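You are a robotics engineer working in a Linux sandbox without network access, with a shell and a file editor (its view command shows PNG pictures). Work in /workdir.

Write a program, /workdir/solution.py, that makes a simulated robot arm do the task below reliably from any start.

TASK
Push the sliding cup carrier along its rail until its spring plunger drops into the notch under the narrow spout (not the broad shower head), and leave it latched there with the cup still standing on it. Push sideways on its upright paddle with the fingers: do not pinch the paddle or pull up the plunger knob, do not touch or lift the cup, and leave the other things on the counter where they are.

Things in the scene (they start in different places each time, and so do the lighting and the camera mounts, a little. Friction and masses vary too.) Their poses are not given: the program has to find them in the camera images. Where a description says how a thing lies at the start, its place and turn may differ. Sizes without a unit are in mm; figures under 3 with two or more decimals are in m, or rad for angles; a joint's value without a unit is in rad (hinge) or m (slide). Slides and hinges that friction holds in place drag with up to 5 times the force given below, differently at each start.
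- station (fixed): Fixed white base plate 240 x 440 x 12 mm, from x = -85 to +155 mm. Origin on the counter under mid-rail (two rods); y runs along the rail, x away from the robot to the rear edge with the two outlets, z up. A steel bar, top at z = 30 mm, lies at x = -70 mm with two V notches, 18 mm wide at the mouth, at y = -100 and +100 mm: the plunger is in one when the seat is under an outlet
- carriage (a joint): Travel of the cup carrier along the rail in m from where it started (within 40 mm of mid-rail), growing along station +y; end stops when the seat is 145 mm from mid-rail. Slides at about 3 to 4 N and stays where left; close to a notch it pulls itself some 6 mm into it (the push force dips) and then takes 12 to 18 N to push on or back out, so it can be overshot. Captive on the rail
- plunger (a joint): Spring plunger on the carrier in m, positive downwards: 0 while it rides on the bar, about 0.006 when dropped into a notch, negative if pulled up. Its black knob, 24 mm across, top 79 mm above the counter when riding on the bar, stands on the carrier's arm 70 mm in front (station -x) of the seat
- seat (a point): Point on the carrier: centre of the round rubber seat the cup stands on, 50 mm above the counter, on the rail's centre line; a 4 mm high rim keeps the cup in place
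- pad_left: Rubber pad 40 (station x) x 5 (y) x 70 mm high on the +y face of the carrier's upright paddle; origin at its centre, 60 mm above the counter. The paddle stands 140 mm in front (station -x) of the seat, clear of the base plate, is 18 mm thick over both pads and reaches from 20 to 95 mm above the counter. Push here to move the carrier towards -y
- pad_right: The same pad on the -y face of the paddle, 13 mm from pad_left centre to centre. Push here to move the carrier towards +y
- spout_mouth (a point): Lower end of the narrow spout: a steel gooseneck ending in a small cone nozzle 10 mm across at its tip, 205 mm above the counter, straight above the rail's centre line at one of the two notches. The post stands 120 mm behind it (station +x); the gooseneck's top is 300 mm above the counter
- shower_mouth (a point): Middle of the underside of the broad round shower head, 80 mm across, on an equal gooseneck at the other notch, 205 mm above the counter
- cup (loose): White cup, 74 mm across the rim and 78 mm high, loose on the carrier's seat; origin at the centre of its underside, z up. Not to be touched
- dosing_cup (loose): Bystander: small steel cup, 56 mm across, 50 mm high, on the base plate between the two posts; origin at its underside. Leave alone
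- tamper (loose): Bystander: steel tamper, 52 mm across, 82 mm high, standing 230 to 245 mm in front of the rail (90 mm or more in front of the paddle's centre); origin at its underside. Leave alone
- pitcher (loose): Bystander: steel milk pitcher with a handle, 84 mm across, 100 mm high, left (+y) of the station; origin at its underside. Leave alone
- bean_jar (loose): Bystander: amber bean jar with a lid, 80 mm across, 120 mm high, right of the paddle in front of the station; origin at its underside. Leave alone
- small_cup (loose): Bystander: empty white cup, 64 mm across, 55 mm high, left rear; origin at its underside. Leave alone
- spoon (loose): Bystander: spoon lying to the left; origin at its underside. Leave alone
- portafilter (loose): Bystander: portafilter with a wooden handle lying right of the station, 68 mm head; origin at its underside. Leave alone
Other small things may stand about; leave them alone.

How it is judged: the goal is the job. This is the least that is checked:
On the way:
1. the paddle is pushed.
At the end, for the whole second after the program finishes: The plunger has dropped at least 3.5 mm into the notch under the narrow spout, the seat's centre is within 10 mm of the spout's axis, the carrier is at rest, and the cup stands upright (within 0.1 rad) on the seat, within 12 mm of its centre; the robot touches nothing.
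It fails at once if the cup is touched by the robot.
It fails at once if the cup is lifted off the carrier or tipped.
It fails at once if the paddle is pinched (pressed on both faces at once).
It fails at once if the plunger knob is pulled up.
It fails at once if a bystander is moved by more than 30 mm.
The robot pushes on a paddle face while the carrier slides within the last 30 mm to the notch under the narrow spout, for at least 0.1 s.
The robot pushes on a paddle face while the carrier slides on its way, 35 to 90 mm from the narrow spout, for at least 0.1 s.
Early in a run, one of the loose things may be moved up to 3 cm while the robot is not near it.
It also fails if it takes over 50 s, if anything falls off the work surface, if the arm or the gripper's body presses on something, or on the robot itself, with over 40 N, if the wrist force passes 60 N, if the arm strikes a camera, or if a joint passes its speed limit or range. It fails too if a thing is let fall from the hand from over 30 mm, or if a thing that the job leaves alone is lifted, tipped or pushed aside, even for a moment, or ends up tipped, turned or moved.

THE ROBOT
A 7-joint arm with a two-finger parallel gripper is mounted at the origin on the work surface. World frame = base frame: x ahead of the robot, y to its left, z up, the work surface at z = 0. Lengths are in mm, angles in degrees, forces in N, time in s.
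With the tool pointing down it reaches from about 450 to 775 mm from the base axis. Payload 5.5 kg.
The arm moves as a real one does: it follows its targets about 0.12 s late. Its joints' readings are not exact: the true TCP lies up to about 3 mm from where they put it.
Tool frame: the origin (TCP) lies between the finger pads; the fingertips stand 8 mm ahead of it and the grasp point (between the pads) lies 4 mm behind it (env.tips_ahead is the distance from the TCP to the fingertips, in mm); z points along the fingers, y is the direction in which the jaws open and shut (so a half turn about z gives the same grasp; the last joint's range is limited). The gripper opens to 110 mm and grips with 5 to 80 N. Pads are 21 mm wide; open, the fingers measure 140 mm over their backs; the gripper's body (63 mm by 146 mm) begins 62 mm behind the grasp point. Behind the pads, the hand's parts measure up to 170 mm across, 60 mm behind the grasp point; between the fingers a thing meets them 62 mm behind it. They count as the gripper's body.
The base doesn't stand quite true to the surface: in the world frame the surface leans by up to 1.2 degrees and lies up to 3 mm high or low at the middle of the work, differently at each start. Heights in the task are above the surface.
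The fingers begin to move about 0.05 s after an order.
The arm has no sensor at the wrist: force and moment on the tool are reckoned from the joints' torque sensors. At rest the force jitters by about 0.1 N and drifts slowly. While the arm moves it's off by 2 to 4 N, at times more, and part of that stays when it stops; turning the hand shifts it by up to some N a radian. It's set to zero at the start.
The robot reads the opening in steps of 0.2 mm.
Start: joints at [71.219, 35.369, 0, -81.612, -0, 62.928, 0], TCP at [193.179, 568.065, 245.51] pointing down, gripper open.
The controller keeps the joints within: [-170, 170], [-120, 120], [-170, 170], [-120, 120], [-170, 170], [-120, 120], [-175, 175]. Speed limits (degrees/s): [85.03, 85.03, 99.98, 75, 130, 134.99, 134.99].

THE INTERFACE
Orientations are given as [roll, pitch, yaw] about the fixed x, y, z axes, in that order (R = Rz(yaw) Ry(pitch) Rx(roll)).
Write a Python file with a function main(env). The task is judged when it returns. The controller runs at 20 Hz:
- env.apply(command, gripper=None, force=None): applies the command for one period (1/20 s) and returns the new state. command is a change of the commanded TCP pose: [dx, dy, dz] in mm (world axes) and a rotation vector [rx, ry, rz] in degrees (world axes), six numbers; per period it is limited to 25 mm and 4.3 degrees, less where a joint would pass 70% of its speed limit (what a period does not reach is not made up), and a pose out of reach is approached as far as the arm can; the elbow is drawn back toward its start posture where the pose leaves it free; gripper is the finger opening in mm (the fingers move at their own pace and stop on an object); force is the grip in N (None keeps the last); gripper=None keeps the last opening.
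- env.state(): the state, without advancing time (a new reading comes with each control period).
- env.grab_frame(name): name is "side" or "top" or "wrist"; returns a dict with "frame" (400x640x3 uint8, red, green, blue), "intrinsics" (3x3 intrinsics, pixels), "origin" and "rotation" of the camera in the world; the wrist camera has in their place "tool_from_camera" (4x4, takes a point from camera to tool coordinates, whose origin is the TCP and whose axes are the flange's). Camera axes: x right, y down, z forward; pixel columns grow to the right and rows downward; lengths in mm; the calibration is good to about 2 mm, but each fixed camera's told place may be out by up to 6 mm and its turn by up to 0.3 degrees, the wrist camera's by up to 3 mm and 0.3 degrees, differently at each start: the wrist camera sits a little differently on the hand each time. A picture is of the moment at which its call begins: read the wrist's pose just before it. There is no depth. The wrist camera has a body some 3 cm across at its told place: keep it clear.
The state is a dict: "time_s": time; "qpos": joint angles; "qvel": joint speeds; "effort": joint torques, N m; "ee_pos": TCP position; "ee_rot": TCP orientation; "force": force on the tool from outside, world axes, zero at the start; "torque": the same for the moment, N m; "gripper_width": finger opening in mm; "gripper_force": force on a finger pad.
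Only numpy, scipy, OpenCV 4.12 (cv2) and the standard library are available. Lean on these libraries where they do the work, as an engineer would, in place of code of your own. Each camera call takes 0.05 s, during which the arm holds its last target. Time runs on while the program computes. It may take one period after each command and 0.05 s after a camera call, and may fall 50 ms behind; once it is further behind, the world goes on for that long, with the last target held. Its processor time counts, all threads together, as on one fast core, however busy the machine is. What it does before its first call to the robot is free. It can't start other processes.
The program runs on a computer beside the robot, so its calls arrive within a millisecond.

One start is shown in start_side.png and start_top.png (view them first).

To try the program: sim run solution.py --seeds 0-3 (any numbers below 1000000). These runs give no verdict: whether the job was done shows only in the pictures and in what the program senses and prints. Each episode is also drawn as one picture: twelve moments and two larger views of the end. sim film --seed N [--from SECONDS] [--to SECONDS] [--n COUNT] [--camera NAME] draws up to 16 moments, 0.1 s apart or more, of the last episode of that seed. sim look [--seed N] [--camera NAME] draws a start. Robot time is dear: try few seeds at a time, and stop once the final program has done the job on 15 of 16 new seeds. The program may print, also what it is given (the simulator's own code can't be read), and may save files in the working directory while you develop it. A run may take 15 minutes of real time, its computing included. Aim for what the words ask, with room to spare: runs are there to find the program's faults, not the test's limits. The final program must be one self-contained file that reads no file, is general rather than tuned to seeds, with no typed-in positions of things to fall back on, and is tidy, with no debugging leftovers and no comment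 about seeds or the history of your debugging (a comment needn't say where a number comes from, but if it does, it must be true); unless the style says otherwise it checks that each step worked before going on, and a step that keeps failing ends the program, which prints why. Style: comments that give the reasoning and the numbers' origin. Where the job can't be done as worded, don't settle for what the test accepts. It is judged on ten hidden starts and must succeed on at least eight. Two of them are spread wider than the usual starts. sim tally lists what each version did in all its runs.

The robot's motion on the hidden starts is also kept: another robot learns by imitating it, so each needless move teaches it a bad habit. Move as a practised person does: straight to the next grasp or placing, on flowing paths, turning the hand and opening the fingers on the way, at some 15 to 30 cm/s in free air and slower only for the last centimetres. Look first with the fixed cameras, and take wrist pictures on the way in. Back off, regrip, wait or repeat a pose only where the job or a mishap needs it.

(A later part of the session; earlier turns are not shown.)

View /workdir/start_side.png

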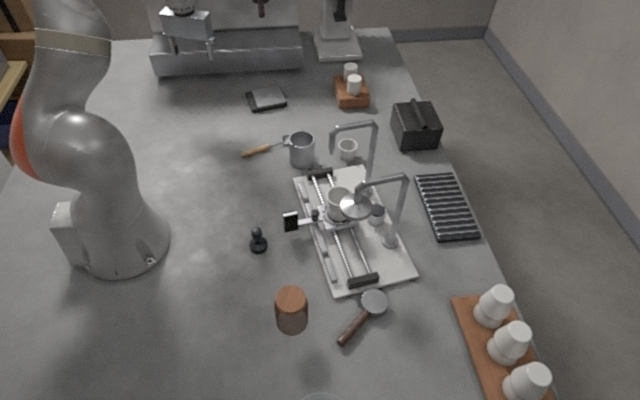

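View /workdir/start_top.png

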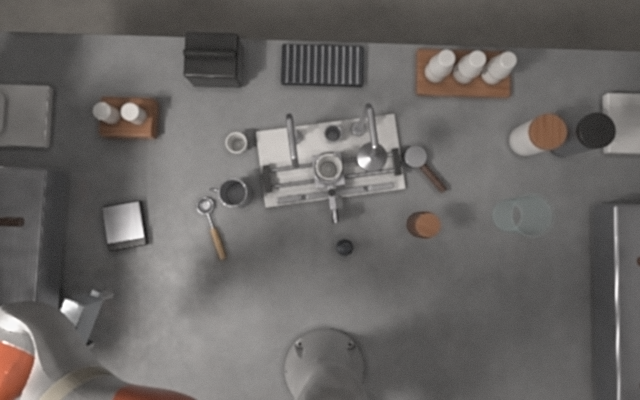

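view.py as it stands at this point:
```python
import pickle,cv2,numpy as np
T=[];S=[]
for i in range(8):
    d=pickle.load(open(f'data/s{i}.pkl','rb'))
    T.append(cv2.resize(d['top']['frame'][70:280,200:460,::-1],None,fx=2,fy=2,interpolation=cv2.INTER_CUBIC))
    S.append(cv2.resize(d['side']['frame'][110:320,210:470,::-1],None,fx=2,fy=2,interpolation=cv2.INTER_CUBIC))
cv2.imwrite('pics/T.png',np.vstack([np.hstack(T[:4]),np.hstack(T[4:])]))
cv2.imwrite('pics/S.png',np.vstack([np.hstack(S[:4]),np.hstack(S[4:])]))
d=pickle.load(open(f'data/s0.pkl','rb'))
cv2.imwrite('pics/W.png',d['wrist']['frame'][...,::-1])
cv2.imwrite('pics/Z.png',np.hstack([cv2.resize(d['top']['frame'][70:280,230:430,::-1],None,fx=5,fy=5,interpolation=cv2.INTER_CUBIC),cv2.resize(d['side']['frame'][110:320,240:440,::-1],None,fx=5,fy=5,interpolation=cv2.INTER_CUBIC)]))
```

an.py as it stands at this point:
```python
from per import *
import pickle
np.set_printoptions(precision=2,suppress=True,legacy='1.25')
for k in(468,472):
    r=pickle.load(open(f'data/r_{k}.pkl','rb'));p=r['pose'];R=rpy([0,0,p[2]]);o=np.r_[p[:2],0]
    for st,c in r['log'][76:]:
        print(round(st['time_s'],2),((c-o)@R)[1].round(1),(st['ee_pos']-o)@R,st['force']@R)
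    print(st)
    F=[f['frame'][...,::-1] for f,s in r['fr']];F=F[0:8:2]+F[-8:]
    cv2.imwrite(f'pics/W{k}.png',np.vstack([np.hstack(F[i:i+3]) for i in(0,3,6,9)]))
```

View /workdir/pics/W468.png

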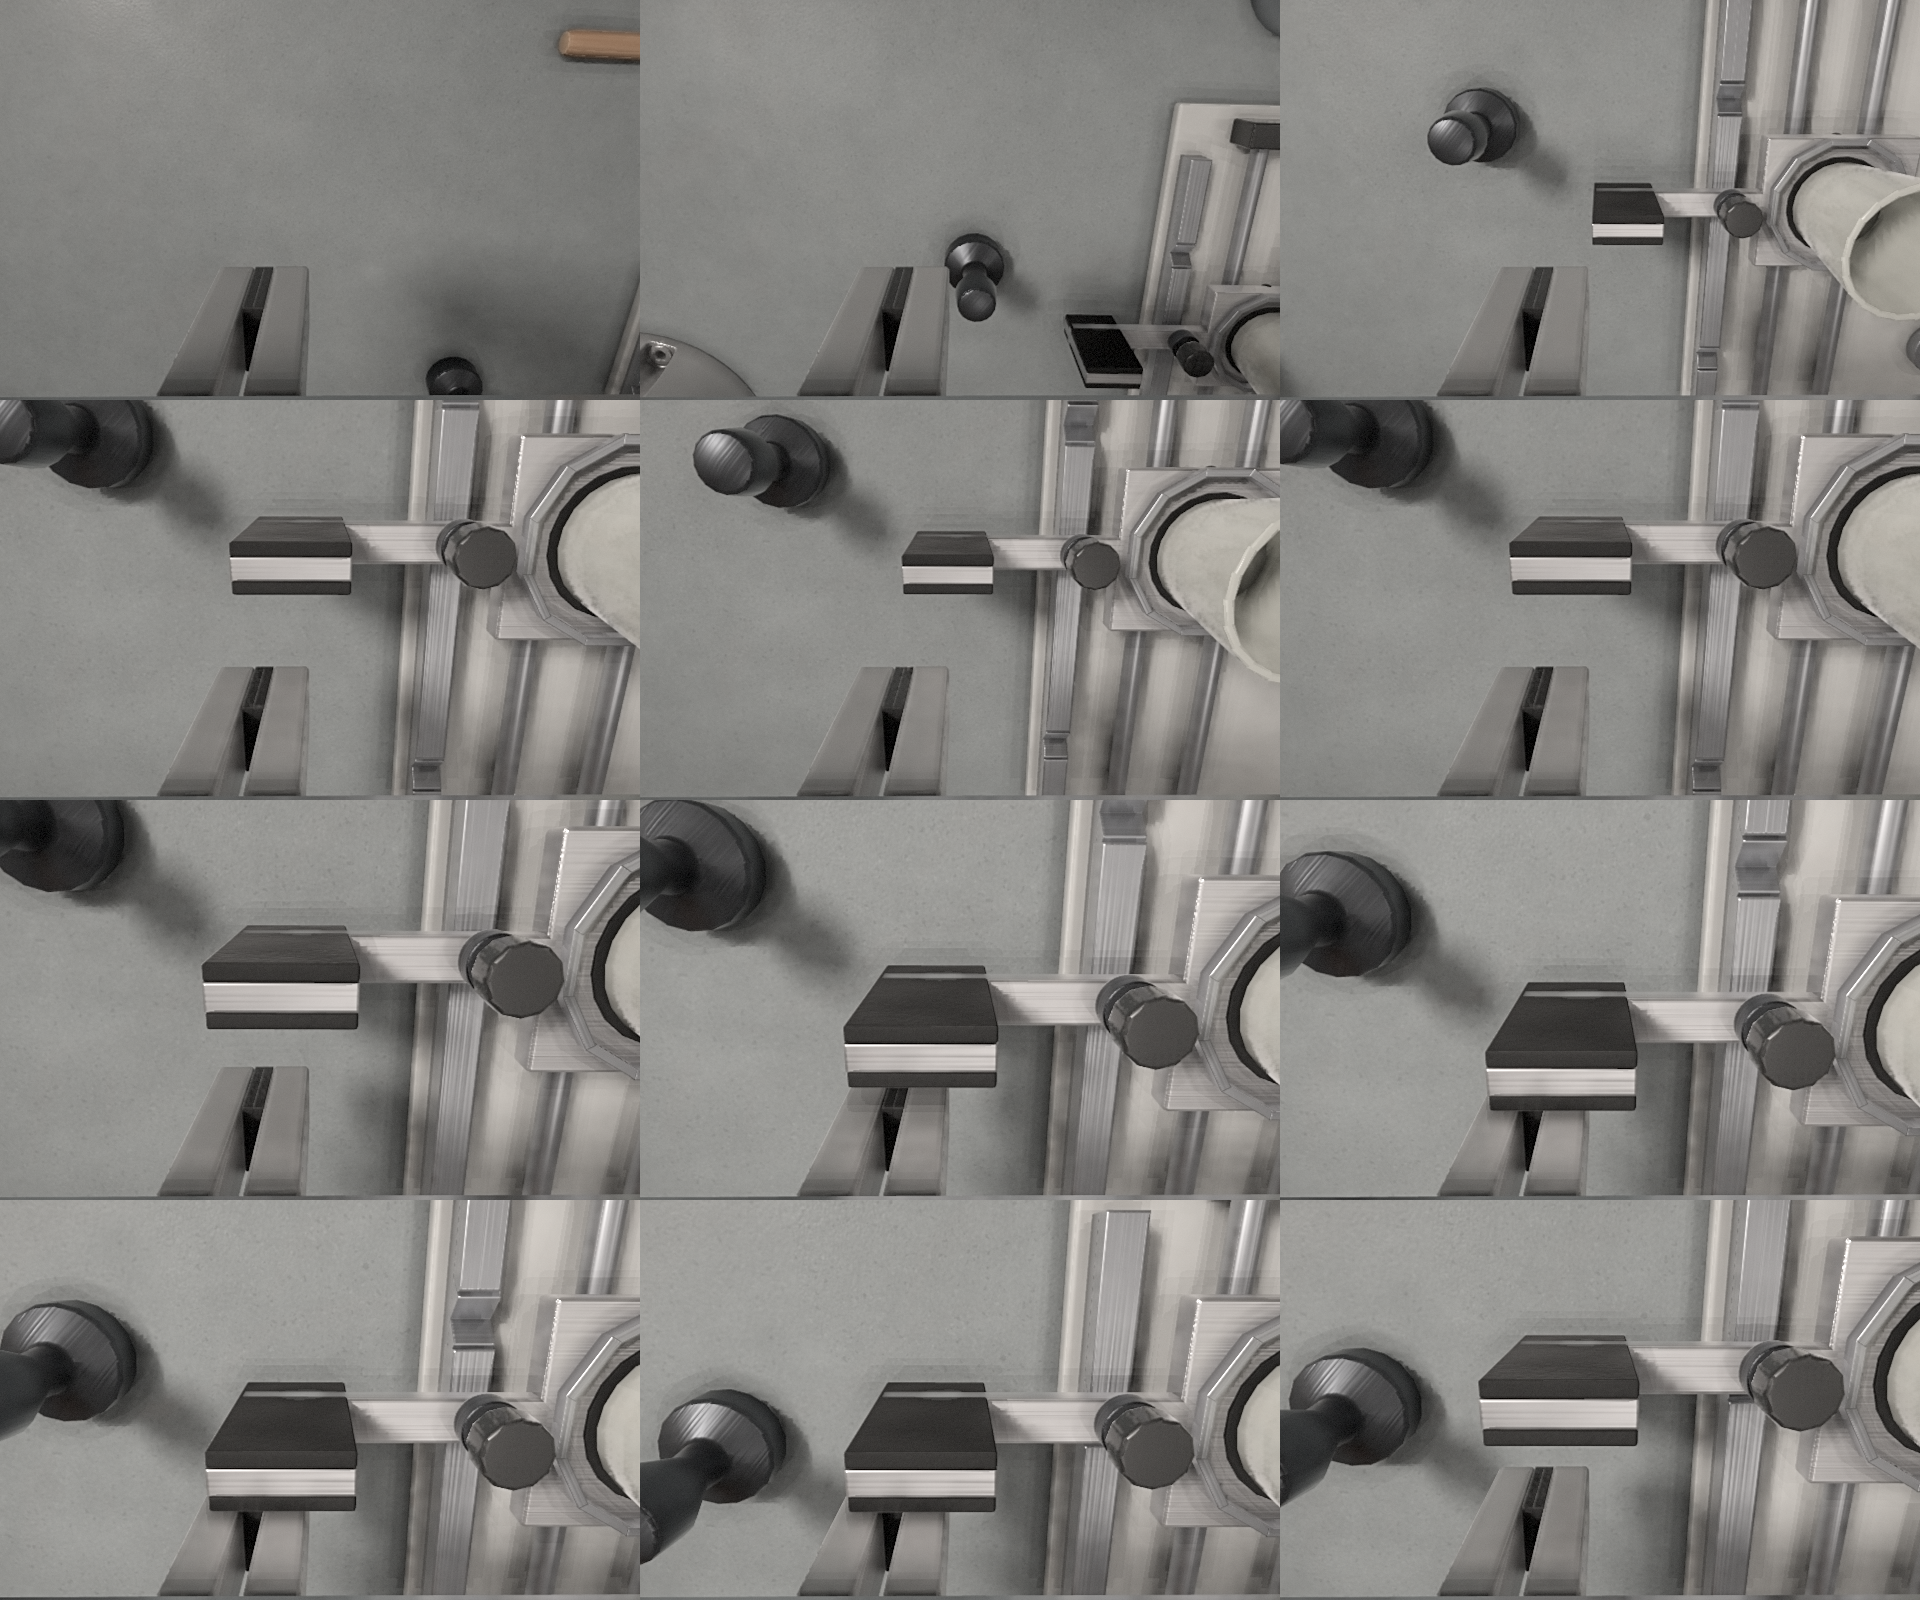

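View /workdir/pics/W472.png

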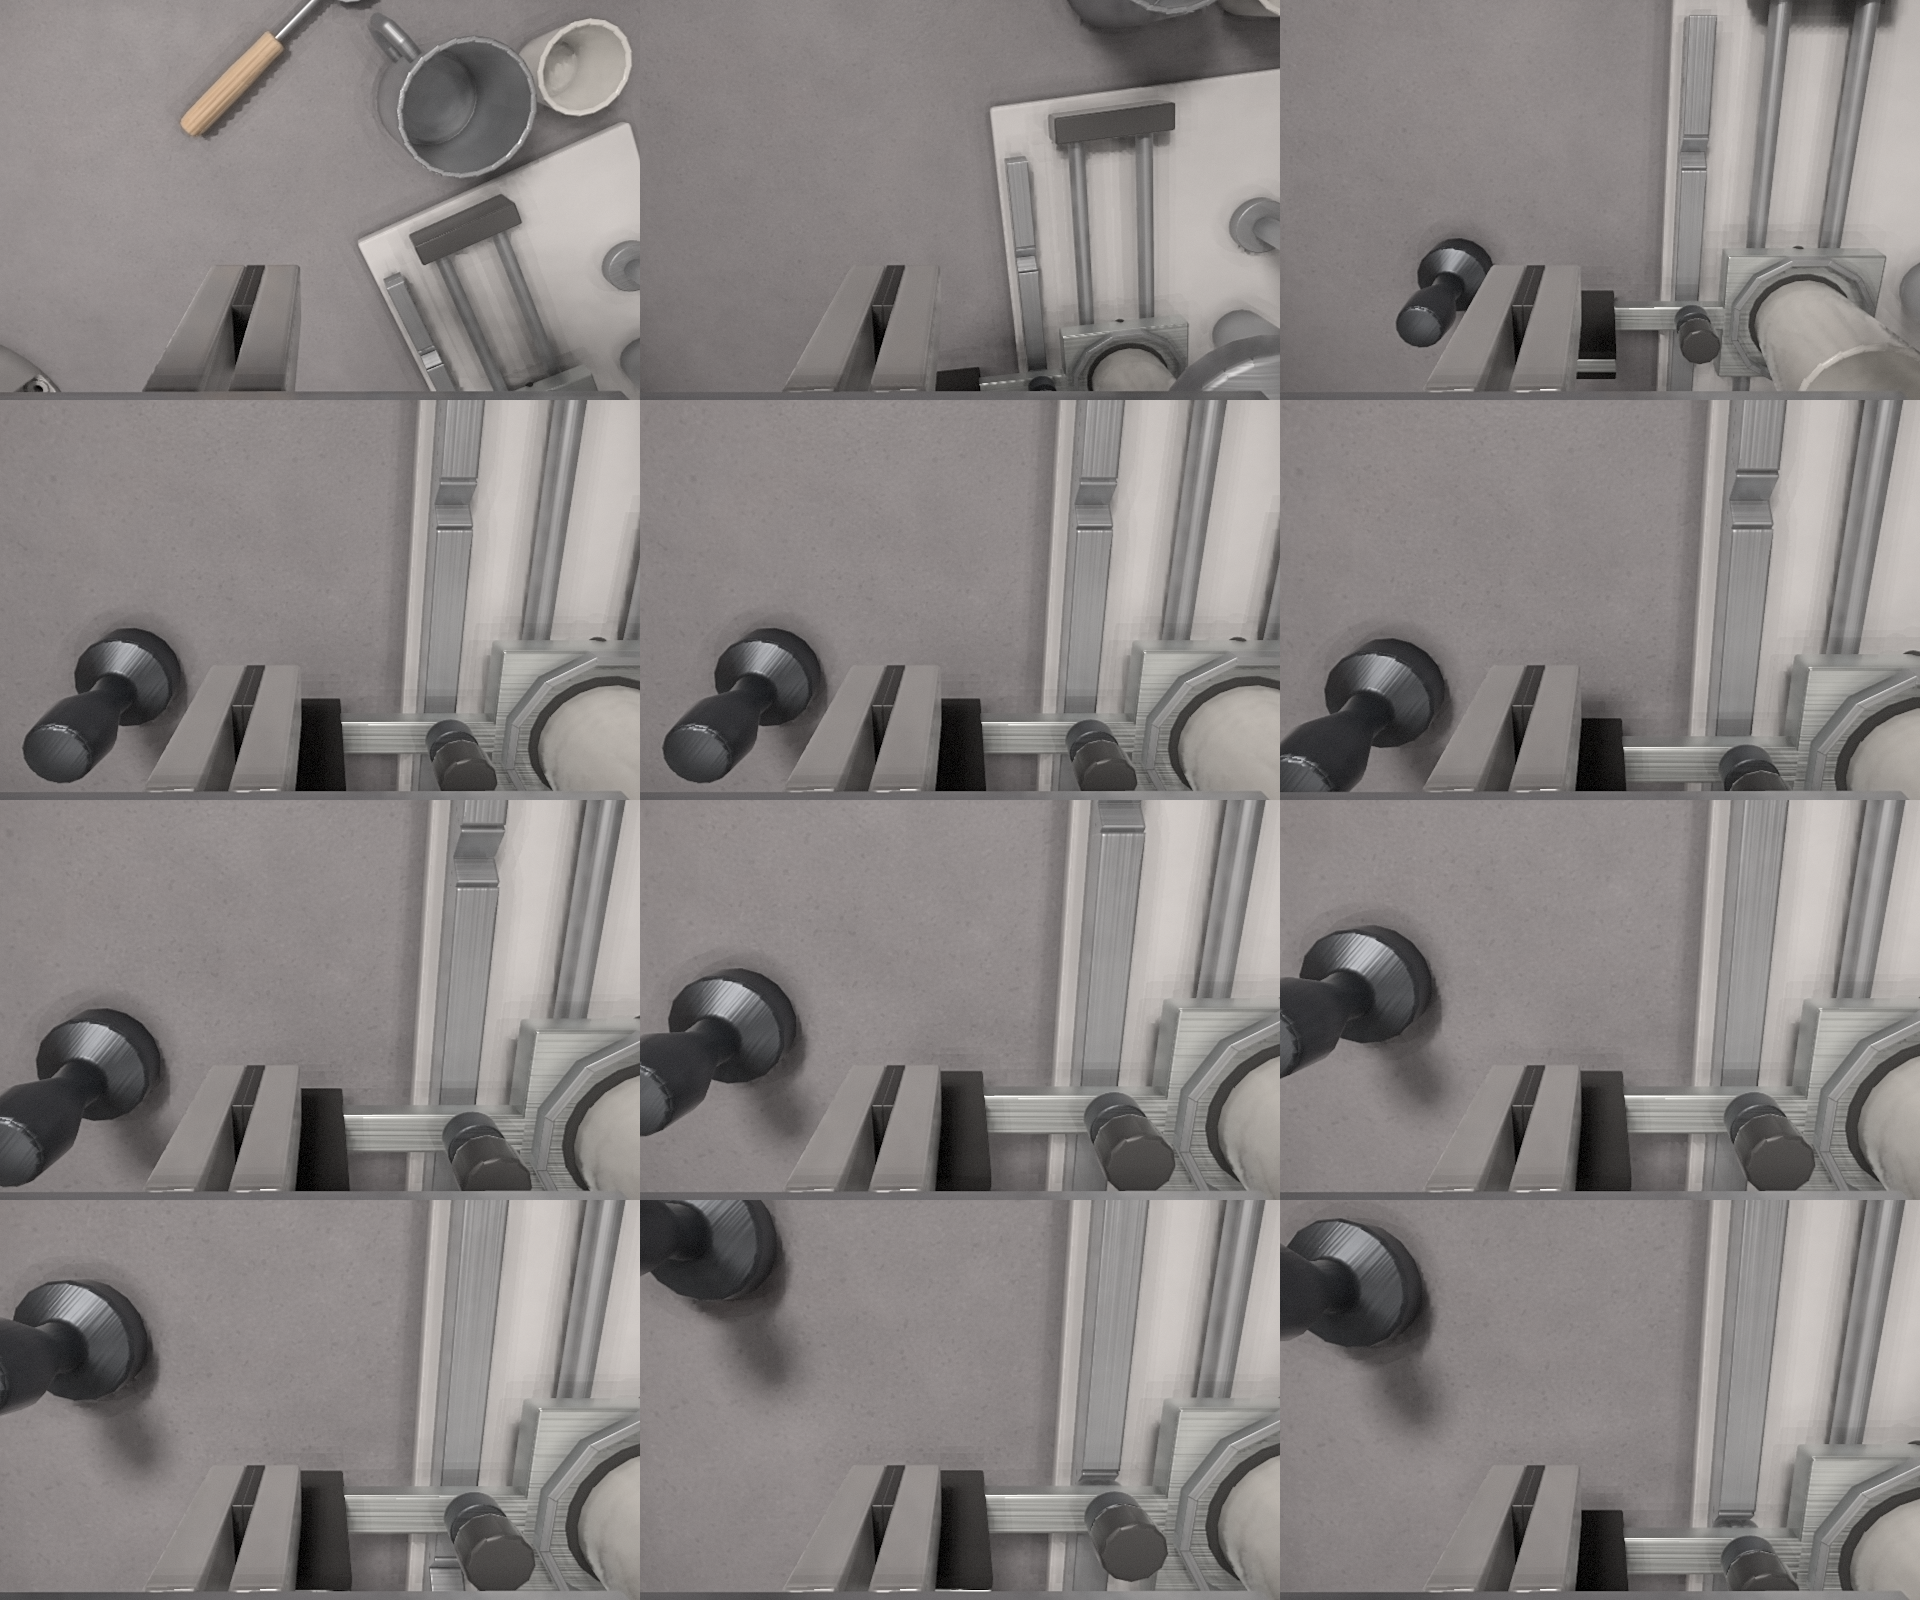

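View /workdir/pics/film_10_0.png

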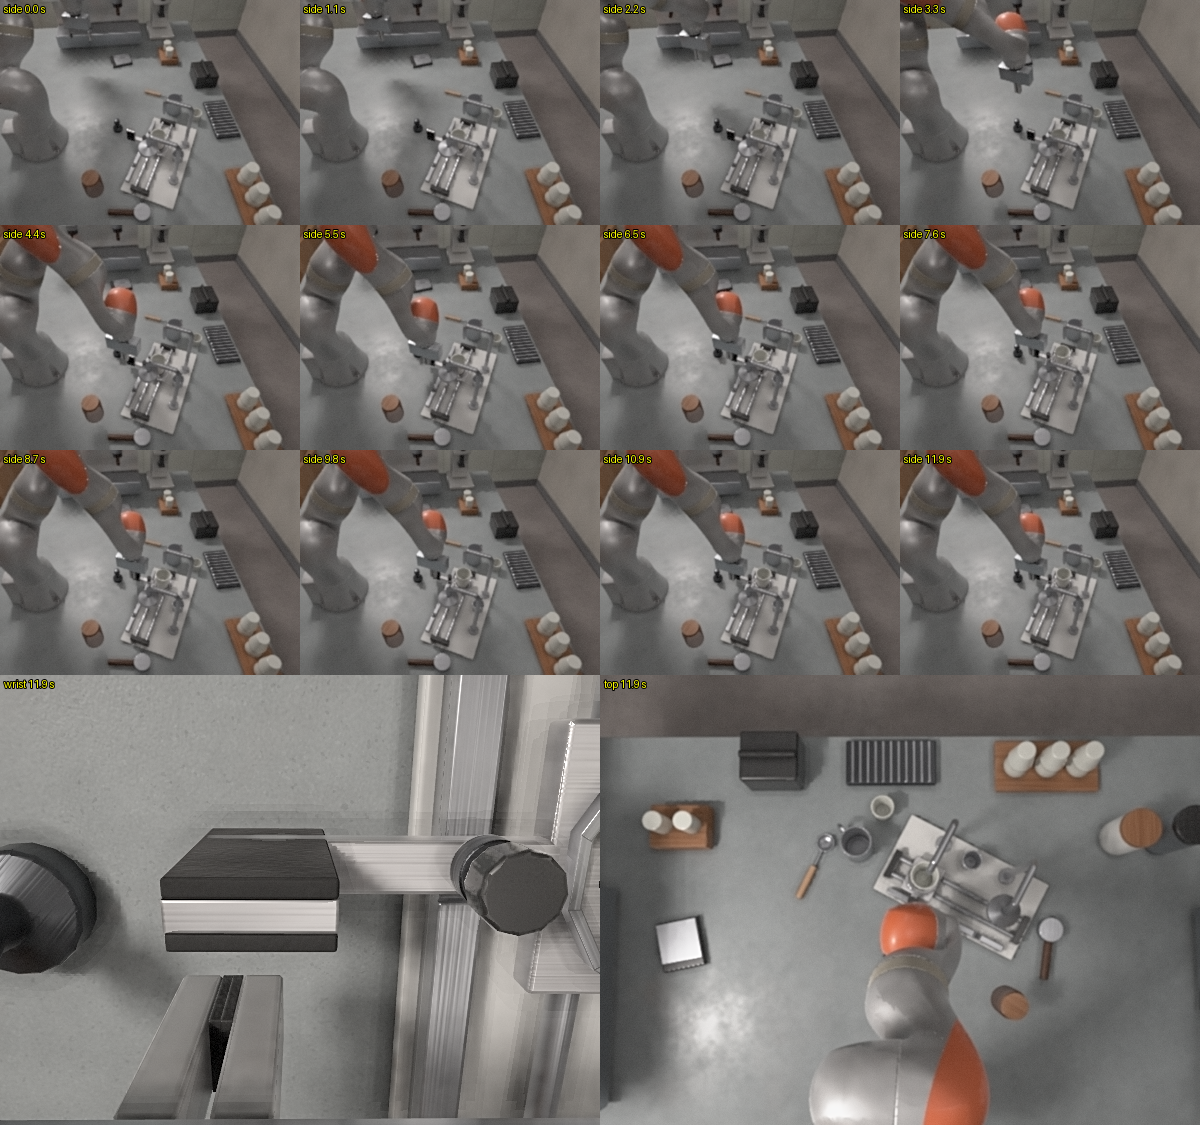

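```bash
cd /workdir; cat > solution.py <<'E'
"""Push the cup carrier along its rail until it latches under the narrow spout.

1. The fixed cameras give the station's pose, the carrier's place on the rail
   and the side the shower head is on.
2. The hand sweeps down beside the paddle, shutting its fingers on the way (shut
   fingers cannot pinch). A wrist picture of the plunger knob, taken in passing,
   removes most of the fixed cameras' error.
3. It pushes, and feels for the notch over the last centimetres: the cameras
   place the notch to a few mm, the force step at its far flank to under one.
4. Leaving, it checks in a wrist picture that the knob has dropped.

Units are mm, degrees, N and s. Points are in the station's frame (x to the rear,
y along the rail, z up) unless they are called world.
"""
from collections import deque

import cv2
import numpy as np
from scipy.interpolate import BPoly
from scipy.optimize import least_squares
from scipy.spatial.transform import Rotation, Slerp

# The station, from the task's description.
PLATE_FRONT, PLATE_REAR, PLATE_END, PLATE_TOP = -85.0, 155.0, 220.0, 12.0
NOTCH_Y = 100.0
PAD_FRONT, PAD_REAR, PAD_BOTTOM, PAD_TOP = -160.0, -120.0, 25.0, 95.0
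PAD_INNER, PAD_OUTER = 4.0, 9.0     # a pad's two faces, from the paddle's middle
KNOB_X, KNOB_TOP, KNOB_RADIUS = -70.0, 79.0, 12.0
SHOWER_RADIUS = 40.0
# Measured in the camera pictures.
SHOWER_RIM_Z = 216.0
KNOB_BOTTOM = 63.0

# The robot. The wrist figures follow from the start pose with links of 420 and
# 400 mm; at 425 mm from the shoulder the elbow is 2.4 degrees inside its limit.
PERIOD = 0.05
SHOULDER = np.array([0.0, 0.0, 360.0])
WRIST_TO_TCP, WRIST_NEAREST = 275.5, 425.0

# The push. The shut fingers stand a little in front of the pad's middle and
# overlap its upper 25 mm, which keeps the gripper's body in front of and above
# the cup's rim (x = -37, z = 128), and above the tamper and the jar.
PUSH_X, PUSH_Z = -145.0, 78.0
TOUCH = PAD_OUTER + 10.5            # TCP to paddle middle in contact (fingers 21 wide)
RUN_UP = 10.0                       # gap where the push begins; covers the wrist camera's error
LOOK_AT, CREEP_FROM = 24.0, 12.0    # distances left to the notch, whose mouth begins at 9
NOTCH_DOUBT = 8.0                   # the notch is accepted this far from where it was seen
FREE_SPEED, PUSH_SPEED, TOUCH_SPEED = 280.0, 80.0, 40.0
CREEP_SPEED = 10.0                  # 0.5 mm a period, so the stop comes within the notch's floor
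FREE_ACCEL, PUSH_ACCEL = 600.0, 150.0
FLANK_FORCE = 4.0                   # half the least step from sliding (4 N) to climbing out (12 N)
FORCE_LIMIT = 48.0                  # the job fails at 60
MIN_DROP = 4.0                      # a seated plunger is down about 6, the job asks for 3.5


class StepFailed(Exception):
    """A step did not work and cannot be repaired."""


def rotation(rpy):
    return Rotation.from_euler("xyz", rpy, degrees=True)


def smoothstep(u):
    u = np.clip(u, 0.0, 1.0)
    return u * u * (3 - 2 * u)


class Frame:
    """The station's place and turn on the counter."""

    def __init__(self, x, y, yaw):
        self.pose = np.array([x, y, yaw])
        self.origin = np.array([x, y, 0.0])
        self.turn = rotation([0, 0, yaw])
        self.axes = self.turn.as_matrix()

    def world(self, points):
        return np.asarray(points) @ self.axes.T + self.origin

    def local(self, points):
        return (np.asarray(points) - self.origin) @ self.axes


# ---------------------------------------------------------------- seeing

class Picture:
    """A grey picture that can be read at world points."""

    def __init__(self, env, name):
        state = env.state()
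        shot = env.grab_frame(name)
        if name == "wrist":
            tool = rotation(state["ee_rot"]).as_matrix()
            mount = np.asarray(shot["tool_from_camera"])
            self.axes = tool @ mount[:3, :3]
            self.origin = state["ee_pos"] + tool @ mount[:3, 3]
        else:
            self.axes = rotation(shot["rotation"]).as_matrix()
            self.origin = np.asarray(shot["origin"])
        self.intrinsics = np.asarray(shot["intrinsics"])
        grey = cv2.cvtColor(shot["frame"], cv2.COLOR_RGB2GRAY).astype(np.float32)
        self.grey = cv2.GaussianBlur(grey, (0, 0), 0.6)

    def read(self, points):
        """Grey levels at world points; NaN outside the picture."""
        rays = (points.reshape(-1, 3) - self.origin) @ (self.axes @ self.intrinsics.T)
        pixels = (rays[:, :2] / rays[:, 2:]).astype(np.float32).reshape(-1, points.shape[-2], 2)
        levels = cv2.remap(self.grey, pixels, None, cv2.INTER_LINEAR, borderValue=np.nan)
        return levels.reshape(points.shape[:-1])


# An outline is an array of rows [point, unit normal towards the brighter side].
def line(start, end, normal, count=8):
    return np.hstack([np.linspace(start, end, count), np.tile(normal, (count, 1))])


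def circle(centre, radius, count):
    angle = np.linspace(0, 2 * np.pi, count, endpoint=False)
    normals = np.column_stack([np.cos(angle), np.sin(angle), np.zeros(count)])
    return np.hstack([np.asarray(centre) + radius * normals, normals])


def plate_outline():
    front, rear, end, z = PLATE_FRONT, PLATE_REAR, PLATE_END, PLATE_TOP
    return np.vstack([line((front, -end, z), (front, end, z), (-1, 0, 0), 62)[1:-1],
                      line((rear, -end, z), (rear, end, z), (1, 0, 0), 62)[1:-1],
                      line((front, -end, z), (rear, -end, z), (0, -1, 0), 48)[1:-1],
                      line((front, end, z), (rear, end, z), (0, 1, 0), 48)[1:-1]])


def grid(xs, ys, z):
    return np.stack(np.meshgrid(xs, ys, [z], indexing="ij"), axis=-1)[:, :, 0]


def contrast(picture, frame, outline, shifts, reach):
    """Mean contrast across the outline at each shift; a ratio, so the lighting cancels."""
    points, across = shifts[:, None] + outline[:, :3], reach * outline[:, 3:]
    bright = picture.read(frame.world(points + across))
    dark = picture.read(frame.world(points - across))
    return np.nan_to_num((bright - dark) / (bright + dark + 10)).mean(axis=1)


def search_plate(picture, centre, half_size, yaws):
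    """Best match of the plate's outline in a bird's-eye map of the counter round centre."""
    cell, radius = 5.0, 55          # 55 cells hold the plate's farthest corner
    spots = grid(*(np.arange(c - h, c + h, cell) for c, h in zip(centre, half_size)), PLATE_TOP)
    slopes = np.nan_to_num(np.gradient(np.log(picture.read(spots) + 10)))
    slopes /= np.hypot(*slopes) + 0.04      # a faint edge counts nearly as much as a glint
    outline = plate_outline()
    matches = []
    for yaw in yaws:
        turned = Frame(0, 0, yaw)
        cells = np.rint(turned.world(outline[:, :3]) / cell).astype(int) + radius
        inward = -turned.world(outline[:, 3:])
        score = 0
        for axis in (0, 1):
            kernel = np.zeros((2 * radius + 1,) * 2, np.float32)
            np.add.at(kernel, (cells[:, 0], cells[:, 1]), inward[:, axis])
            score = score + cv2.filter2D(slopes[axis], -1, kernel, borderType=cv2.BORDER_CONSTANT)
        matches.append((score.max(), *spots.reshape(-1, 3)[score.argmax(), :2], yaw))
    return Frame(*max(matches)[1:])


def fit_plate(picture, frame):
    """Fit the outline to the nearest bright-to-dark edges; None if too little of it agrees."""
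    points, normals = np.hsplit(plate_outline(), 2)
    for span in (12.0, 6.0):
        probes = points[:, None] + normals[:, None] * np.arange(-span, span, 0.5)[:, None]
        step = np.nan_to_num(picture.read(frame.world(probes - 2 * normals[:, None]))
                             - picture.read(frame.world(probes + 2 * normals[:, None])))
        seen = step.max(axis=1) > 6         # grey levels, above the pixel noise
        edges = frame.world(probes[np.arange(len(points)), step.argmax(axis=1)])
        fit = least_squares(
            lambda pose: ((Frame(*pose).local(edges) - points) * normals).sum(axis=1)[seen],
            frame.pose, loss="cauchy", f_scale=1.5)
        frame = Frame(*fit.x)
    return frame if np.sum(abs(fit.fun) < 3) > 0.45 * len(points) else None


def shower_score(picture, frame, y):
    """How well the edges over a notch follow the head's rim. Steel may be brighter or
    darker than what lies behind it, so only the edges' direction counts."""
    points, normals = np.hsplit(circle((0, y, SHOWER_RIM_Z), SHOWER_RADIUS, 60), 2)
    across, along = (np.nan_to_num(picture.read(frame.world(points + 2 * d))
                                   - picture.read(frame.world(points - 2 * d))) ** 2
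                     for d in (normals, np.cross([0, 0, 1], normals)))
    return np.mean((across - along) / (across + along + 25))


def knob_outline(camera):
    """The black knob's silhouette from a camera placed relative to the seat: the top
    circle on the far side, the bottom circle on the near side."""
    outline = circle((KNOB_X, 0, KNOB_TOP), KNOB_RADIUS, 24)
    near = ((camera - outline[:, :3]) * outline[:, 3:]).sum(axis=1) > 0
    outline[near, 2] = KNOB_BOTTOM
    return outline


def carrier_outline(camera):
    """The knob, the paddle's bright top between its black pads, and a pad's upright
    edges if the camera is far enough to one side to see its face."""
    parts = [knob_outline(camera)]
    for side in (-1, 1):
        inner, outer = side * PAD_INNER, side * PAD_OUTER
        parts.append(line((PAD_FRONT + 3, inner, PAD_TOP), (PAD_REAR - 3, inner, PAD_TOP),
                          (0, -side, 0), 12))
        if side * camera[1] > 0.3 * camera[2]:
            parts += [line((x, outer, PAD_BOTTOM), (x, outer, PAD_TOP), (out, 0, 0))
                      for x, out in ((PAD_FRONT, -1), (PAD_REAR, 1))]
    return np.vstack(parts)


def read_scene(top, side):
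    """The station's frame, the carrier's y and the y of the notch under the spout."""
    # The search covers the counter in the arm's reach, with the outlets to the rear.
    frame = fit_plate(top, search_plate(top, (620, 0), (420, 640), np.arange(-78, 79, 3)))
    if frame is None:
        raise StepFailed("the base plate was not found in the top picture")
    # Each camera keeps its own fit, so that its mounting error cancels in what it
    # measures on the station. The mean of the fits is the best guess for the arm.
    views = [(top, frame)]
    frame = fit_plate(side, search_plate(side, frame.pose[:2], (310, 310), frame.pose[2:]))
    if frame is not None and np.linalg.norm(frame.origin - views[0][1].origin) < 35:
        views.append((side, frame))

    left, right = (np.mean([shower_score(*view, y) for view in views])
                   for y in (NOTCH_Y, -NOTCH_Y))
    if abs(left - right) < 0.1:
        raise StepFailed("the shower head cannot be told from the spout")

    shifts = grid([0.0], np.arange(-75, 75, 0.5), 0.0)[0]
    score = np.mean([contrast(picture, frame, carrier_outline(frame.local(picture.origin)),
                              shifts, 2.5) for picture, frame in views], axis=0)
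    if score.max() < 0.05:
        raise StepFailed("the carrier was not found on the rail")
    station = Frame(*np.mean([frame.pose for _, frame in views], axis=0))
    return station, shifts[score.argmax(), 1], NOTCH_Y if right > left else -NOTCH_Y


def survey(env):
    for _ in range(3):
        try:
            return read_scene(Picture(env, "top"), Picture(env, "side"))
        except StepFailed as failure:
            reason = failure
    raise reason


def find_knob(picture, station, y, span):
    """The seat's place [x, y, 0] as the knob shows it, within span of [0, y]; or None."""
    place = np.array([0.0, y, 0.0])
    for half, step, reach in ((span, 1.0, 2.0), (2.0, 0.1, 0.7)):
        offsets = np.arange(-half, half + step / 2, step)
        shifts = place + grid(offsets, offsets, 0.0).reshape(-1, 3)
        outline = knob_outline(station.local(picture.origin) - place)
        score = contrast(picture, station, outline, shifts, reach)
        if score.max() < 0.12:
            return None
        place = shifts[score.argmax()]
    return place


def knob_drop(picture, station, riding, place):
    """How far the knob has sunk. The camera looks down on it from in front, so by
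    similar triangles a lower knob seems to have come forward."""
    camera = station.local(picture.origin) - [KNOB_X, 0, KNOB_TOP]
    return camera[2] * (riding[0] - place[0]) / (place[0] - camera[0])


# ---------------------------------------------------------------- moving

def curve(controls, start_speed=0.0, end_speed=0.0):
    """A Bezier curve as one point per period, slowed at its ends and in its bends."""
    bezier = BPoly(np.array(controls, float)[:, None], [0, 1])
    u = np.linspace(0, 1, 400)
    points, tangent, bend = bezier(u), bezier(u, 1), bezier(u, 2)
    steps = np.linalg.norm(np.diff(points, axis=0), axis=1)
    length = np.r_[0, steps.cumsum()]
    radius = (np.linalg.norm(tangent, axis=1) ** 3
              / (np.linalg.norm(np.cross(tangent, bend), axis=1) + 1e-9))
    squared = np.minimum(FREE_SPEED ** 2, FREE_ACCEL * radius)
    squared[[0, -1]] = start_speed ** 2, end_speed ** 2
    speed = np.sqrt((squared + 2 * FREE_ACCEL * abs(length - length[:, None])).min(axis=1))
    time = np.r_[0, np.cumsum(2 * steps / (speed[1:] + speed[:-1]))]
    ticks = np.linspace(0, time[-1], int(time[-1] / PERIOD) + 2)[1:]
    return bezier(np.interp(ticks, time, u))


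def push_start(carrier_y, way):
    return np.array([PUSH_X, carrier_y - way * (TOUCH + RUN_UP), PUSH_Z])


def approach_path(start, carrier_y, way):
    """Stay at the start's height, which has the gripper's body over the goosenecks,
    until in front of them; then down behind the paddle, and round into the push."""
    end = push_start(carrier_y, way)
    behind = end[1] - way * 25
    return curve([start, (PUSH_X - 20, behind + 170, start[2]), (PUSH_X, behind - 20, start[2]),
                  (PUSH_X, behind, 150), (PUSH_X, behind, PUSH_Z), end], end_speed=TOUCH_SPEED)


def hand_turn(station, path):
    """Fingers down with the jaws across the rail: little turning from the start, and the
    camera travels in line with the paddle, clear of the outlets. Where the path is too
    near the base for the elbow, the hand leans to the rear as little as will do."""
    for lean in np.arange(0, 15.1, 0.5):
        turn = station.turn * rotation([0, lean, 0]) * rotation([180, 0, -90])
        wrist = station.world(path) - turn.apply([0, 0, WRIST_TO_TCP])
        if np.linalg.norm(wrist - SHOULDER, axis=1).min() >= WRIST_NEAREST:
            return turn
    raise StepFailed("the paddle is too near the robot's base to push it clear of the cup")


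class Arm:
    """Keeps the commanded pose, since env.apply takes changes of it."""

    def __init__(self, env, station):
        self.env, self.station = env, station
        state = env.state()
        self.world_target = np.array(state["ee_pos"], float)
        self.turn = rotation(state["ee_rot"])

    @property
    def target(self):
        return self.station.local(self.world_target)

    @property
    def position(self):
        return self.station.local(self.env.state()["ee_pos"])

    @property
    def rail_force(self):
        return self.env.state()["force"] @ self.station.axes[:, 1]

    def step(self, point, turn=None):
        turn = self.turn if turn is None else turn
        target = self.station.world(point)
        move = target - self.world_target
        state = self.env.apply(np.r_[move, (turn * self.turn.inv()).as_rotvec(degrees=True)],
                               gripper=0.0)
        self.world_target, self.turn = target, turn
        if np.linalg.norm(state["force"]) > FORCE_LIMIT:
            for _ in range(4):      # take back more than the 2.4 periods the arm lags
                self.env.apply(np.r_[-move, 0, 0, 0])
            raise StepFailed(f"the hand met more than {FORCE_LIMIT:.0f} N")


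# ---------------------------------------------------------------- the job

class Job:
    def __init__(self, env):
        self.env = env
        self.station, self.carrier_y, self.notch_y = survey(env)
        self.arm = Arm(env, self.station)
        self.way = np.sign(self.notch_y - self.carrier_y)
        self.lead = TOUCH       # from the TCP to the carrier while pushing
        self.speed = TOUCH_SPEED
        self.riding = None      # where the knob showed the seat while riding on the bar
        self.drag = None        # the force reading against the push while sliding
        print(f"station at {self.station.pose.round(1)}, carrier at y = {self.carrier_y:.1f}, "
              f"spout at y = {self.notch_y:.0f}")

    def remaining(self, tcp):
        """The carrier's distance to the notch when pushed by a hand at tcp."""
        return self.way * (self.notch_y - tcp[1]) - self.lead

    def approach(self):
        arm = self.arm
        path = approach_path(arm.target, self.carrier_y, self.way)
        farthest = [PUSH_X, self.notch_y - self.way * (TOUCH - NOTCH_DOUBT), PUSH_Z]
        turn = hand_turn(self.station, np.vstack([path, farthest]))
        turning = Slerp([0, 1], Rotation.concatenate([arm.turn, turn]))
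        turned = np.argmax(path[:, 2] < 215)
        # From 170 mm down the knob is in the picture, and until 120 mm the fingertips
        # are still over the paddle, should the hand have to stop.
        look = np.argmax(path[:, 2] < 170)
        error, seen_at = np.zeros(3), None
        for i, point in enumerate(path):
            blend = 0.0 if seen_at is None else smoothstep((i - seen_at) / 6)
            if i == look:           # a picture holds the target for a period: lead by half
                point = (point + path[i + 1]) / 2
            arm.step(point + blend * error, turning(smoothstep((i + 1) / turned)))
            if seen_at is None and i >= look:
                place = find_knob(Picture(self.env, "wrist"), self.station, self.carrier_y, 20)
                if place is not None:
                    error, seen_at = place - [0, self.carrier_y, 0], i
                elif path[i + 1, 2] < 120:
                    raise StepFailed("the wrist camera does not find the plunger knob")
        self.station.origin = self.station.world(error)
        print(f"wrist camera moves the station by {error[:2].round(1)}")

    def advance(self, speed):
        """One period of pushing; returns the force reading against the push."""
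        self.speed = min(speed, self.speed + PUSH_ACCEL * PERIOD)
        self.arm.step([PUSH_X, self.arm.target[1] + self.way * self.speed * PERIOD, PUSH_Z])
        return -self.way * self.arm.rail_force

    def slide(self):
        """Meet the paddle gently, for the cup's sake, and push it to just before the notch."""
        arm = self.arm
        touched = abs(self.notch_y - self.carrier_y) - 3
        forces = deque(maxlen=7)
        while (left := self.remaining(arm.target)) > CREEP_FROM:
            braking = np.sqrt(CREEP_SPEED ** 2 + PUSH_ACCEL * (left - CREEP_FROM))
            cruise = PUSH_SPEED if self.remaining(arm.position) < touched else TOUCH_SPEED
            forces.append(self.advance(min(cruise, braking)))
            if self.riding is None and self.remaining(arm.position) < LOOK_AT:
                # The knob should be travelling with the hand. Measuring the lead with the
                # camera that placed the station cancels that camera's mounting error.
                y = arm.position[1]
                self.riding = find_knob(Picture(self.env, "wrist"), self.station,
                                        y + self.way * TOUCH, 9)
                if self.riding is not None:
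                    self.lead = self.way * (self.riding[1] - y)
        if self.riding is None:
            self.let_go()
            raise StepFailed("the carrier is not seen to move with the hand")
        self.drag = np.median(forces)

    def creep(self):
        """Creep on until the plunger meets the notch's far flank. The force is compared
        with the drag just before, so the friction and the reading's offset both cancel."""
        while self.remaining(self.arm.position) > -NOTCH_DOUBT:
            force = self.advance(CREEP_SPEED)
            if force > self.drag + FLANK_FORCE and self.remaining(self.arm.position) < NOTCH_DOUBT:
                break
        self.carrier_y = self.arm.position[1] + self.way * self.lead

    def let_go(self):
        """Put the target behind the lagging hand at once, so that it pushes no further."""
        y = self.arm.position[1]
        for gap in (1.5, 2.5, 4.0, 6.0):
            self.arm.step([PUSH_X, y - self.way * gap, PUSH_Z])
        self.speed = 0.0

    def latched(self):
        picture = Picture(self.env, "wrist")
        place = find_knob(picture, self.station, self.carrier_y, 9)
        if place is None:
            raise StepFailed("the knob is not seen after the push, so the latch is unconfirmed")
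        self.carrier_y = place[1]
        drop = knob_drop(picture, self.station, self.riding, place)
        print(f"carrier at y = {self.carrier_y:.1f}, knob down by {drop:.1f} mm")
        return drop >= MIN_DROP

    def change_sides(self):
        """Step over the paddle, to push an overshot carrier back."""
        arm = self.arm
        friction = self.drag + self.way * arm.rail_force
        self.way, self.lead = -self.way, 2 * TOUCH - self.lead
        start, end = arm.target, push_start(self.carrier_y, self.way)
        up, out = np.array([0, 0, 55]), np.array([0, 15 * self.way, 0])
        for point in curve([start, start + up - out, start + up, end + up, end + up + out, end]):
            arm.step(point)
        offset = np.median([self.advance(CREEP_SPEED) for _ in range(9)])
        self.drag = offset + friction

    def withdraw(self):
        """Carry on away from the paddle and rise until the fingertips are above it."""
        start = self.arm.target
        away = start - [0, 12 * self.way, 0]
        for point in curve([start, away, away + [0, 0, 35]], start_speed=TOUCH_SPEED):
            self.arm.step(point)

    def run(self):
        self.approach()
        self.slide()
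        for attempt in range(3):
            if attempt and self.way * (self.notch_y - self.carrier_y) < 0:
                self.change_sides()
            self.creep()
            self.let_go()
            if self.latched():
                self.withdraw()
                return
        raise StepFailed("the plunger is not down in the notch after three pushes")


def main(env):
    try:
        Job(env).run()
        print("done: the carrier is latched under the spout")
    except StepFailed as failure:
        print(f"stopped: {failure}")
E
cat > off.py <<'E'
from solution import *
import solution as S,pickle,time
np.set_printoptions(precision=2,suppress=True,legacy='1.25')
class E:
    def __init__(s,f,st=None):s.f=f;s.st=st
    def state(s):return s.st
    def grab_frame(s,n):return s.f
oc=S.contrast;sc=[]
def c(*a):
    r=oc(*a);sc.append(r.max().round(2));return r
S.contrast=c
if __name__=='__main__':
  for i in range(8):
    d=pickle.load(open(f'data/s{i}.pkl','rb'));t=time.process_time();sc.clear()
    st,y,n=read_scene(Picture(E(d['top']),'top'),Picture(E(d['side']),'side'));print(i,st.pose,y,n,sc,round(time.process_time()-t,2))
  for k in(468,472):
    r=pickle.load(open(f'data/r_{k}.pkl','rb'));F=Frame(*r['pose']);y=r['s0'];w=r['way']
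    for j,(f,st) in enumerate(r['fr']):
        p=F.local(st['ee_pos'])
        if j>7:y=w*max(w*y,w*p[1]+19.5)
        sc.clear();t=time.process_time();P=Picture(E(f,st),'wrist');q=find_knob(P,F,y,20);print(p,round(y,1),q,sc,round(time.process_time()-t,3), knob_drop(P,F,ref,q) if j>=len(r['fr'])-2 and q is not None else '')
        if j==len(r['fr'])-3:ref=q
E
python3 off.py
cat > clr.py <<'E'
from solution import *
np.set_printoptions(precision=1,suppress=True,legacy='1.25',linewidth=150)
rng=np.random.default_rng(0)
def box(x,y,z):return np.stack(np.meshgrid(np.linspace(*x,5),np.linspace(*y,9),np.linspace(*z,8)),-1).reshape(-1,3)
fing=box((-11,11),(-17,17),(-66,8))
body=np.vstack([box((-32,32),(-73,73),(-145,-66)),box((-88,-58),(-37,-7),(-145,-115))]+[circle((0,0,z),55 if z>-200 else 75,16)[:,:3] for z in range(-280,-140,15)])
def cyl(P,x,y,r,z0,z1):
    a=np.hypot(P[:,0]-x,P[:,1]-y)-r;b=np.maximum(z0-P[:,2],P[:,2]-z1);return np.where((a<0)&(b<0),np.maximum(a,b),np.hypot(a.clip(0),b.clip(0))).min()
T=np.array([[0.001,0.958,0.287],[-1,0.001,-0.001],[-0.001,-0.287,0.958]]);o=np.array([-72.8,-22.2,-129.8])
out=[]
for k in range(400):
    az=rng.uniform(-26,26);r=rng.uniform(545,660);yaw=az+rng.uniform(-29,29);s=rng.uniform(-45,45);w=rng.choice([-1,1])
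    F=Frame(r*np.cos(np.radians(az)),r*np.sin(np.radians(az)),yaw)
    path=approach_path(F.local([193.2,568,245.5]),s,w);n=len(path)
    try:turn=hand_turn(F,np.vstack([path,[PUSH_X,w*88,PUSH_Z]]))
    except StepFailed:print('fail',az,r,yaw);continue
    ln=lambda t:np.degrees(np.arccos(np.clip(-t.as_matrix()[2,2],-1,1)))
    l0=ln(hand_turn(F,np.array([path[-1],[PUSH_X,w*88,PUSH_Z]])))
    sl=Slerp([0,1],Rotation.concatenate([rotation([180,0,-108.8]),turn]));td=np.argmax(path[:,2]<215);look=np.argmax(path[:,2]<170)
    rate=1.5*(turn*rotation([180,0,-108.8]).inv()).magnitude()*57.3/td
    full=np.vstack([path,np.linspace(path[-1],[PUSH_X,w*81,PUSH_Z],10)]);m=np.full(5,999.)
    for i,p in enumerate(full):
        R=F.turn.inv()*sl(smoothstep((i+1)/td));f=R.apply(fing)+p;B=np.vstack([R.apply(body)+p,f]);c=s if i<n else w*max(w*s,w*p[1]+19.5)
        pad=np.linalg.norm((abs(f-[-140,s,57])-[20,9,38]).clip(0),axis=1).min() if i<n-4 else 999
        m=np.minimum(m,[cyl(B,0,c,37,50,128),cyl(B,0,-w*100,40,205,222),min(cyl(B,x,y,10,205 if x==0 else 280,300) for x in(0,30,60,90,120) for y in(-100,100)),pad,np.linalg.norm(F.world(p-R.apply([0,0,275.5]))-SHOULDER)])
        if i==look-1:
            q=(R.inv().apply([-70,s,79]-p)-o)@T;uv=q[:2]/q[2]*444.5+[324,199]
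    out.append([*m,ln(turn),l0,rate,n*.05,n-look,*uv,az,r,yaw-az,w])
out=np.array(out);print('cup shower neck pad wrist lean lean0 rate T left u v');print(np.percentile(out,[0,5,50,95,100],axis=0));print(out[np.argsort(out[:,1])[:5]])
E
python3 clr.py
```

```text
0 [ 549.53 -151.01  -27.92] 32.0 100.0 [0.17, 0.22] 0.33
1 [539.96 179.03  38.78] -8.5 -100.0 [0.16, 0.21] 0.34
2 [ 568.32 -111.25  -32.55] 16.5 100.0 [0.15, 0.15] 0.35
3 [ 599.56 -159.87  -16.04] -11.0 -100.0 [0.16, 0.3] 0.39
4 [580.43 -34.77 -20.27] -8.5 -100.0 [0.14, 0.14] 0.31
5 [629.35 -17.57  -5.45] -12.0 100.0 [0.15, 0.25] 0.3
6 [560.64  48.76 -12.6 ] 11.0 100.0 [0.13, 0.19] 0.3
7 [605.25  -8.76 -17.25] 27.0 -100.0 [0.16, 0.19] 0.29
[-400.74  287.85  243.84] 31.0 None [0.0] 0.012 
[-332.96  229.69  241.36] 31.0 None [0.06] 0.006 
[-268.78  167.86  236.06] 31.0 [ 4.2 29.   0. ] [0.47, 0.32] 0.011 
[-212.81  104.5   224.87] 31.0 [ 4.6 28.8  0. ] [0.31, 0.24] 0.009 
[-170.83   44.45  201.38] 31.0 [ 5.3 28.8  0. ] [0.24, 0.19] 0.011 
[-150.18    2.19  158.11] 31.0 [ 5.3 28.8  0. ] [0.23, 0.23] 0.009 
[-146.2   -11.05  111.56] 31.0 [ 5.8 28.8  0. ] [0.23, 0.24] 0.011 
[-146.06  -11.19   78.22] 31.0 [ 6.  28.7  0. ] [0.26, 0.3] 0.009 
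[-146.      4.74   75.99] 31.0 [ 5.8 28.7  0. ] [0.28, 0.29] 0.011 
[-146.02   24.42   76.03] 43.9 [ 5.7  41.22  0.  ] [0.27, 0.28] 0.01 
[-146.04   44.45   76.03] 64.0 [ 5.7  61.25  0.  ] [0.26, 0.29] 0.011 
[-146.     85.12   76.02] 104.6 [  5.6  102.02   0.  ] [0.27, 0.28] 0.01 0.21349000601674123
[-145.99   65.63   76.  ] 104.6 [  5.7  102.12   0.  ] [0.26, 0.29] 0.011 0.0
[-95.87 303.11 242.53] -9.0 None [0.0] 0.005 
[-112.45  239.57  238.08] -9.0 None [0.0] 0.005 
[-126.8   176.12  228.63] -9.0 None [0.15, 0.08] 0.008 
[-137.53  117.34  209.78] -9.0 [  3.9 -13.    0. ] [0.31, 0.23] 0.009 
[-143.54   71.68  177.17] -9.0 [  4.4 -13.2   0. ] [0.23, 0.21] 0.008 
[-145.54   46.52  136.72] -9.0 [  4.1 -13.2   0. ] [0.22, 0.22] 0.008 
[-145.95   36.58  102.  ] -9.0 [ 1.6 -6.   0. ] [0.24, 0.15] 0.009 
[-146.05   33.17   77.62] -9.0 None [0.15, 0.09] 0.008 
[-146.     17.26   76.  ] -9.0 None [0.2, 0.11] 0.008 
[-145.97   -2.29   75.94] -21.8 [  4.3  -23.79   0.  ] [0.25, 0.22] 0.008 
[-145.9   -22.22   75.87] -41.7 [  4.3  -43.62   0.  ] [0.25, 0.22] 0.009 
[-145.9   -42.2    75.85] -61.7 [  4.4 -63.5   0. ] [0.25, 0.22] 0.009 
[-146.04  -85.31   75.94] -104.8 [   1.   -101.51    0.  ] [0.23, 0.16] 0.009 8.118061400803363
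[-146.    -65.65   76.  ] -104.8 None [0.14, 0.08] 0.009 
fail -25.65687676340335 566.0269310797905 -30.24592926207315
fail -15.616782576043487 548.9567976029729 12.631151350434049
fail -16.44058585501516 553.5396380375234 7.728869146958569
fail -21.236751270950364 564.0025989045329 -3.738335369851818
fail -23.275048623892676 547.6635425739123 -19.033480635006118
fail -25.845240881147824 553.9464427978697 -15.469593932313423
fail -20.226768347331735 548.8588594328726 -18.610978539821996
cup shower neck pad wrist lean lean0 rate T left u v
[[ 18.5  -3.    3.9  21.8 411.7   0.    0.    0.    2.   12.  411.8 147.2 -26.  545.2 -28.8  -1. ]
 [ 24.1  14.7  20.4  21.9 419.3   0.    0.    0.1   2.2  12.  419.4 153.1 -23.9 553.5 -26.4  -1. ]
 [ 38.5  33.   62.   22.1 436.2   0.    0.    0.8   3.1  12.  439.2 178.9   2.6 601.    0.2   1. ]
 [ 38.5  51.8  62.1  22.3 490.6  10.7   5.7   2.6   3.8  13.  484.6 346.5  24.4 653.7  25.1   1. ]
 [ 38.5  58.   62.1  22.3 514.   15.    9.5   3.6   4.2  13.  513.  376.6  25.9 659.2  28.8   1. ]]
[[ 18.5  -3.    4.7  22.  420.7  15.    4.    0.7   3.5  12.  476.4 370.4 -24.8 563.8  22.2  -1. ]
 [ 20.7   0.2  11.2  22.2 411.7  13.5   0.    0.4   4.   13.  498.1 179.9 -22.2 602.5  14.2   1. ]
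 [ 18.5   0.9   4.1  22.2 420.1  15.    6.    0.5   3.6  13.  513.  176.8 -19.2 545.5  -5.3   1. ]
 [ 21.5   1.4  13.3  22.2 419.3  13.    3.5   0.4   3.6  13.  505.3 174.  -18.2 559.4  -7.3   1. ]
 [ 22.3   2.4  15.7  22.2 414.8  12.5   1.    0.6   3.9  13.  488.5 179.3 -16.7 583.4  17.5   1. ]]
```

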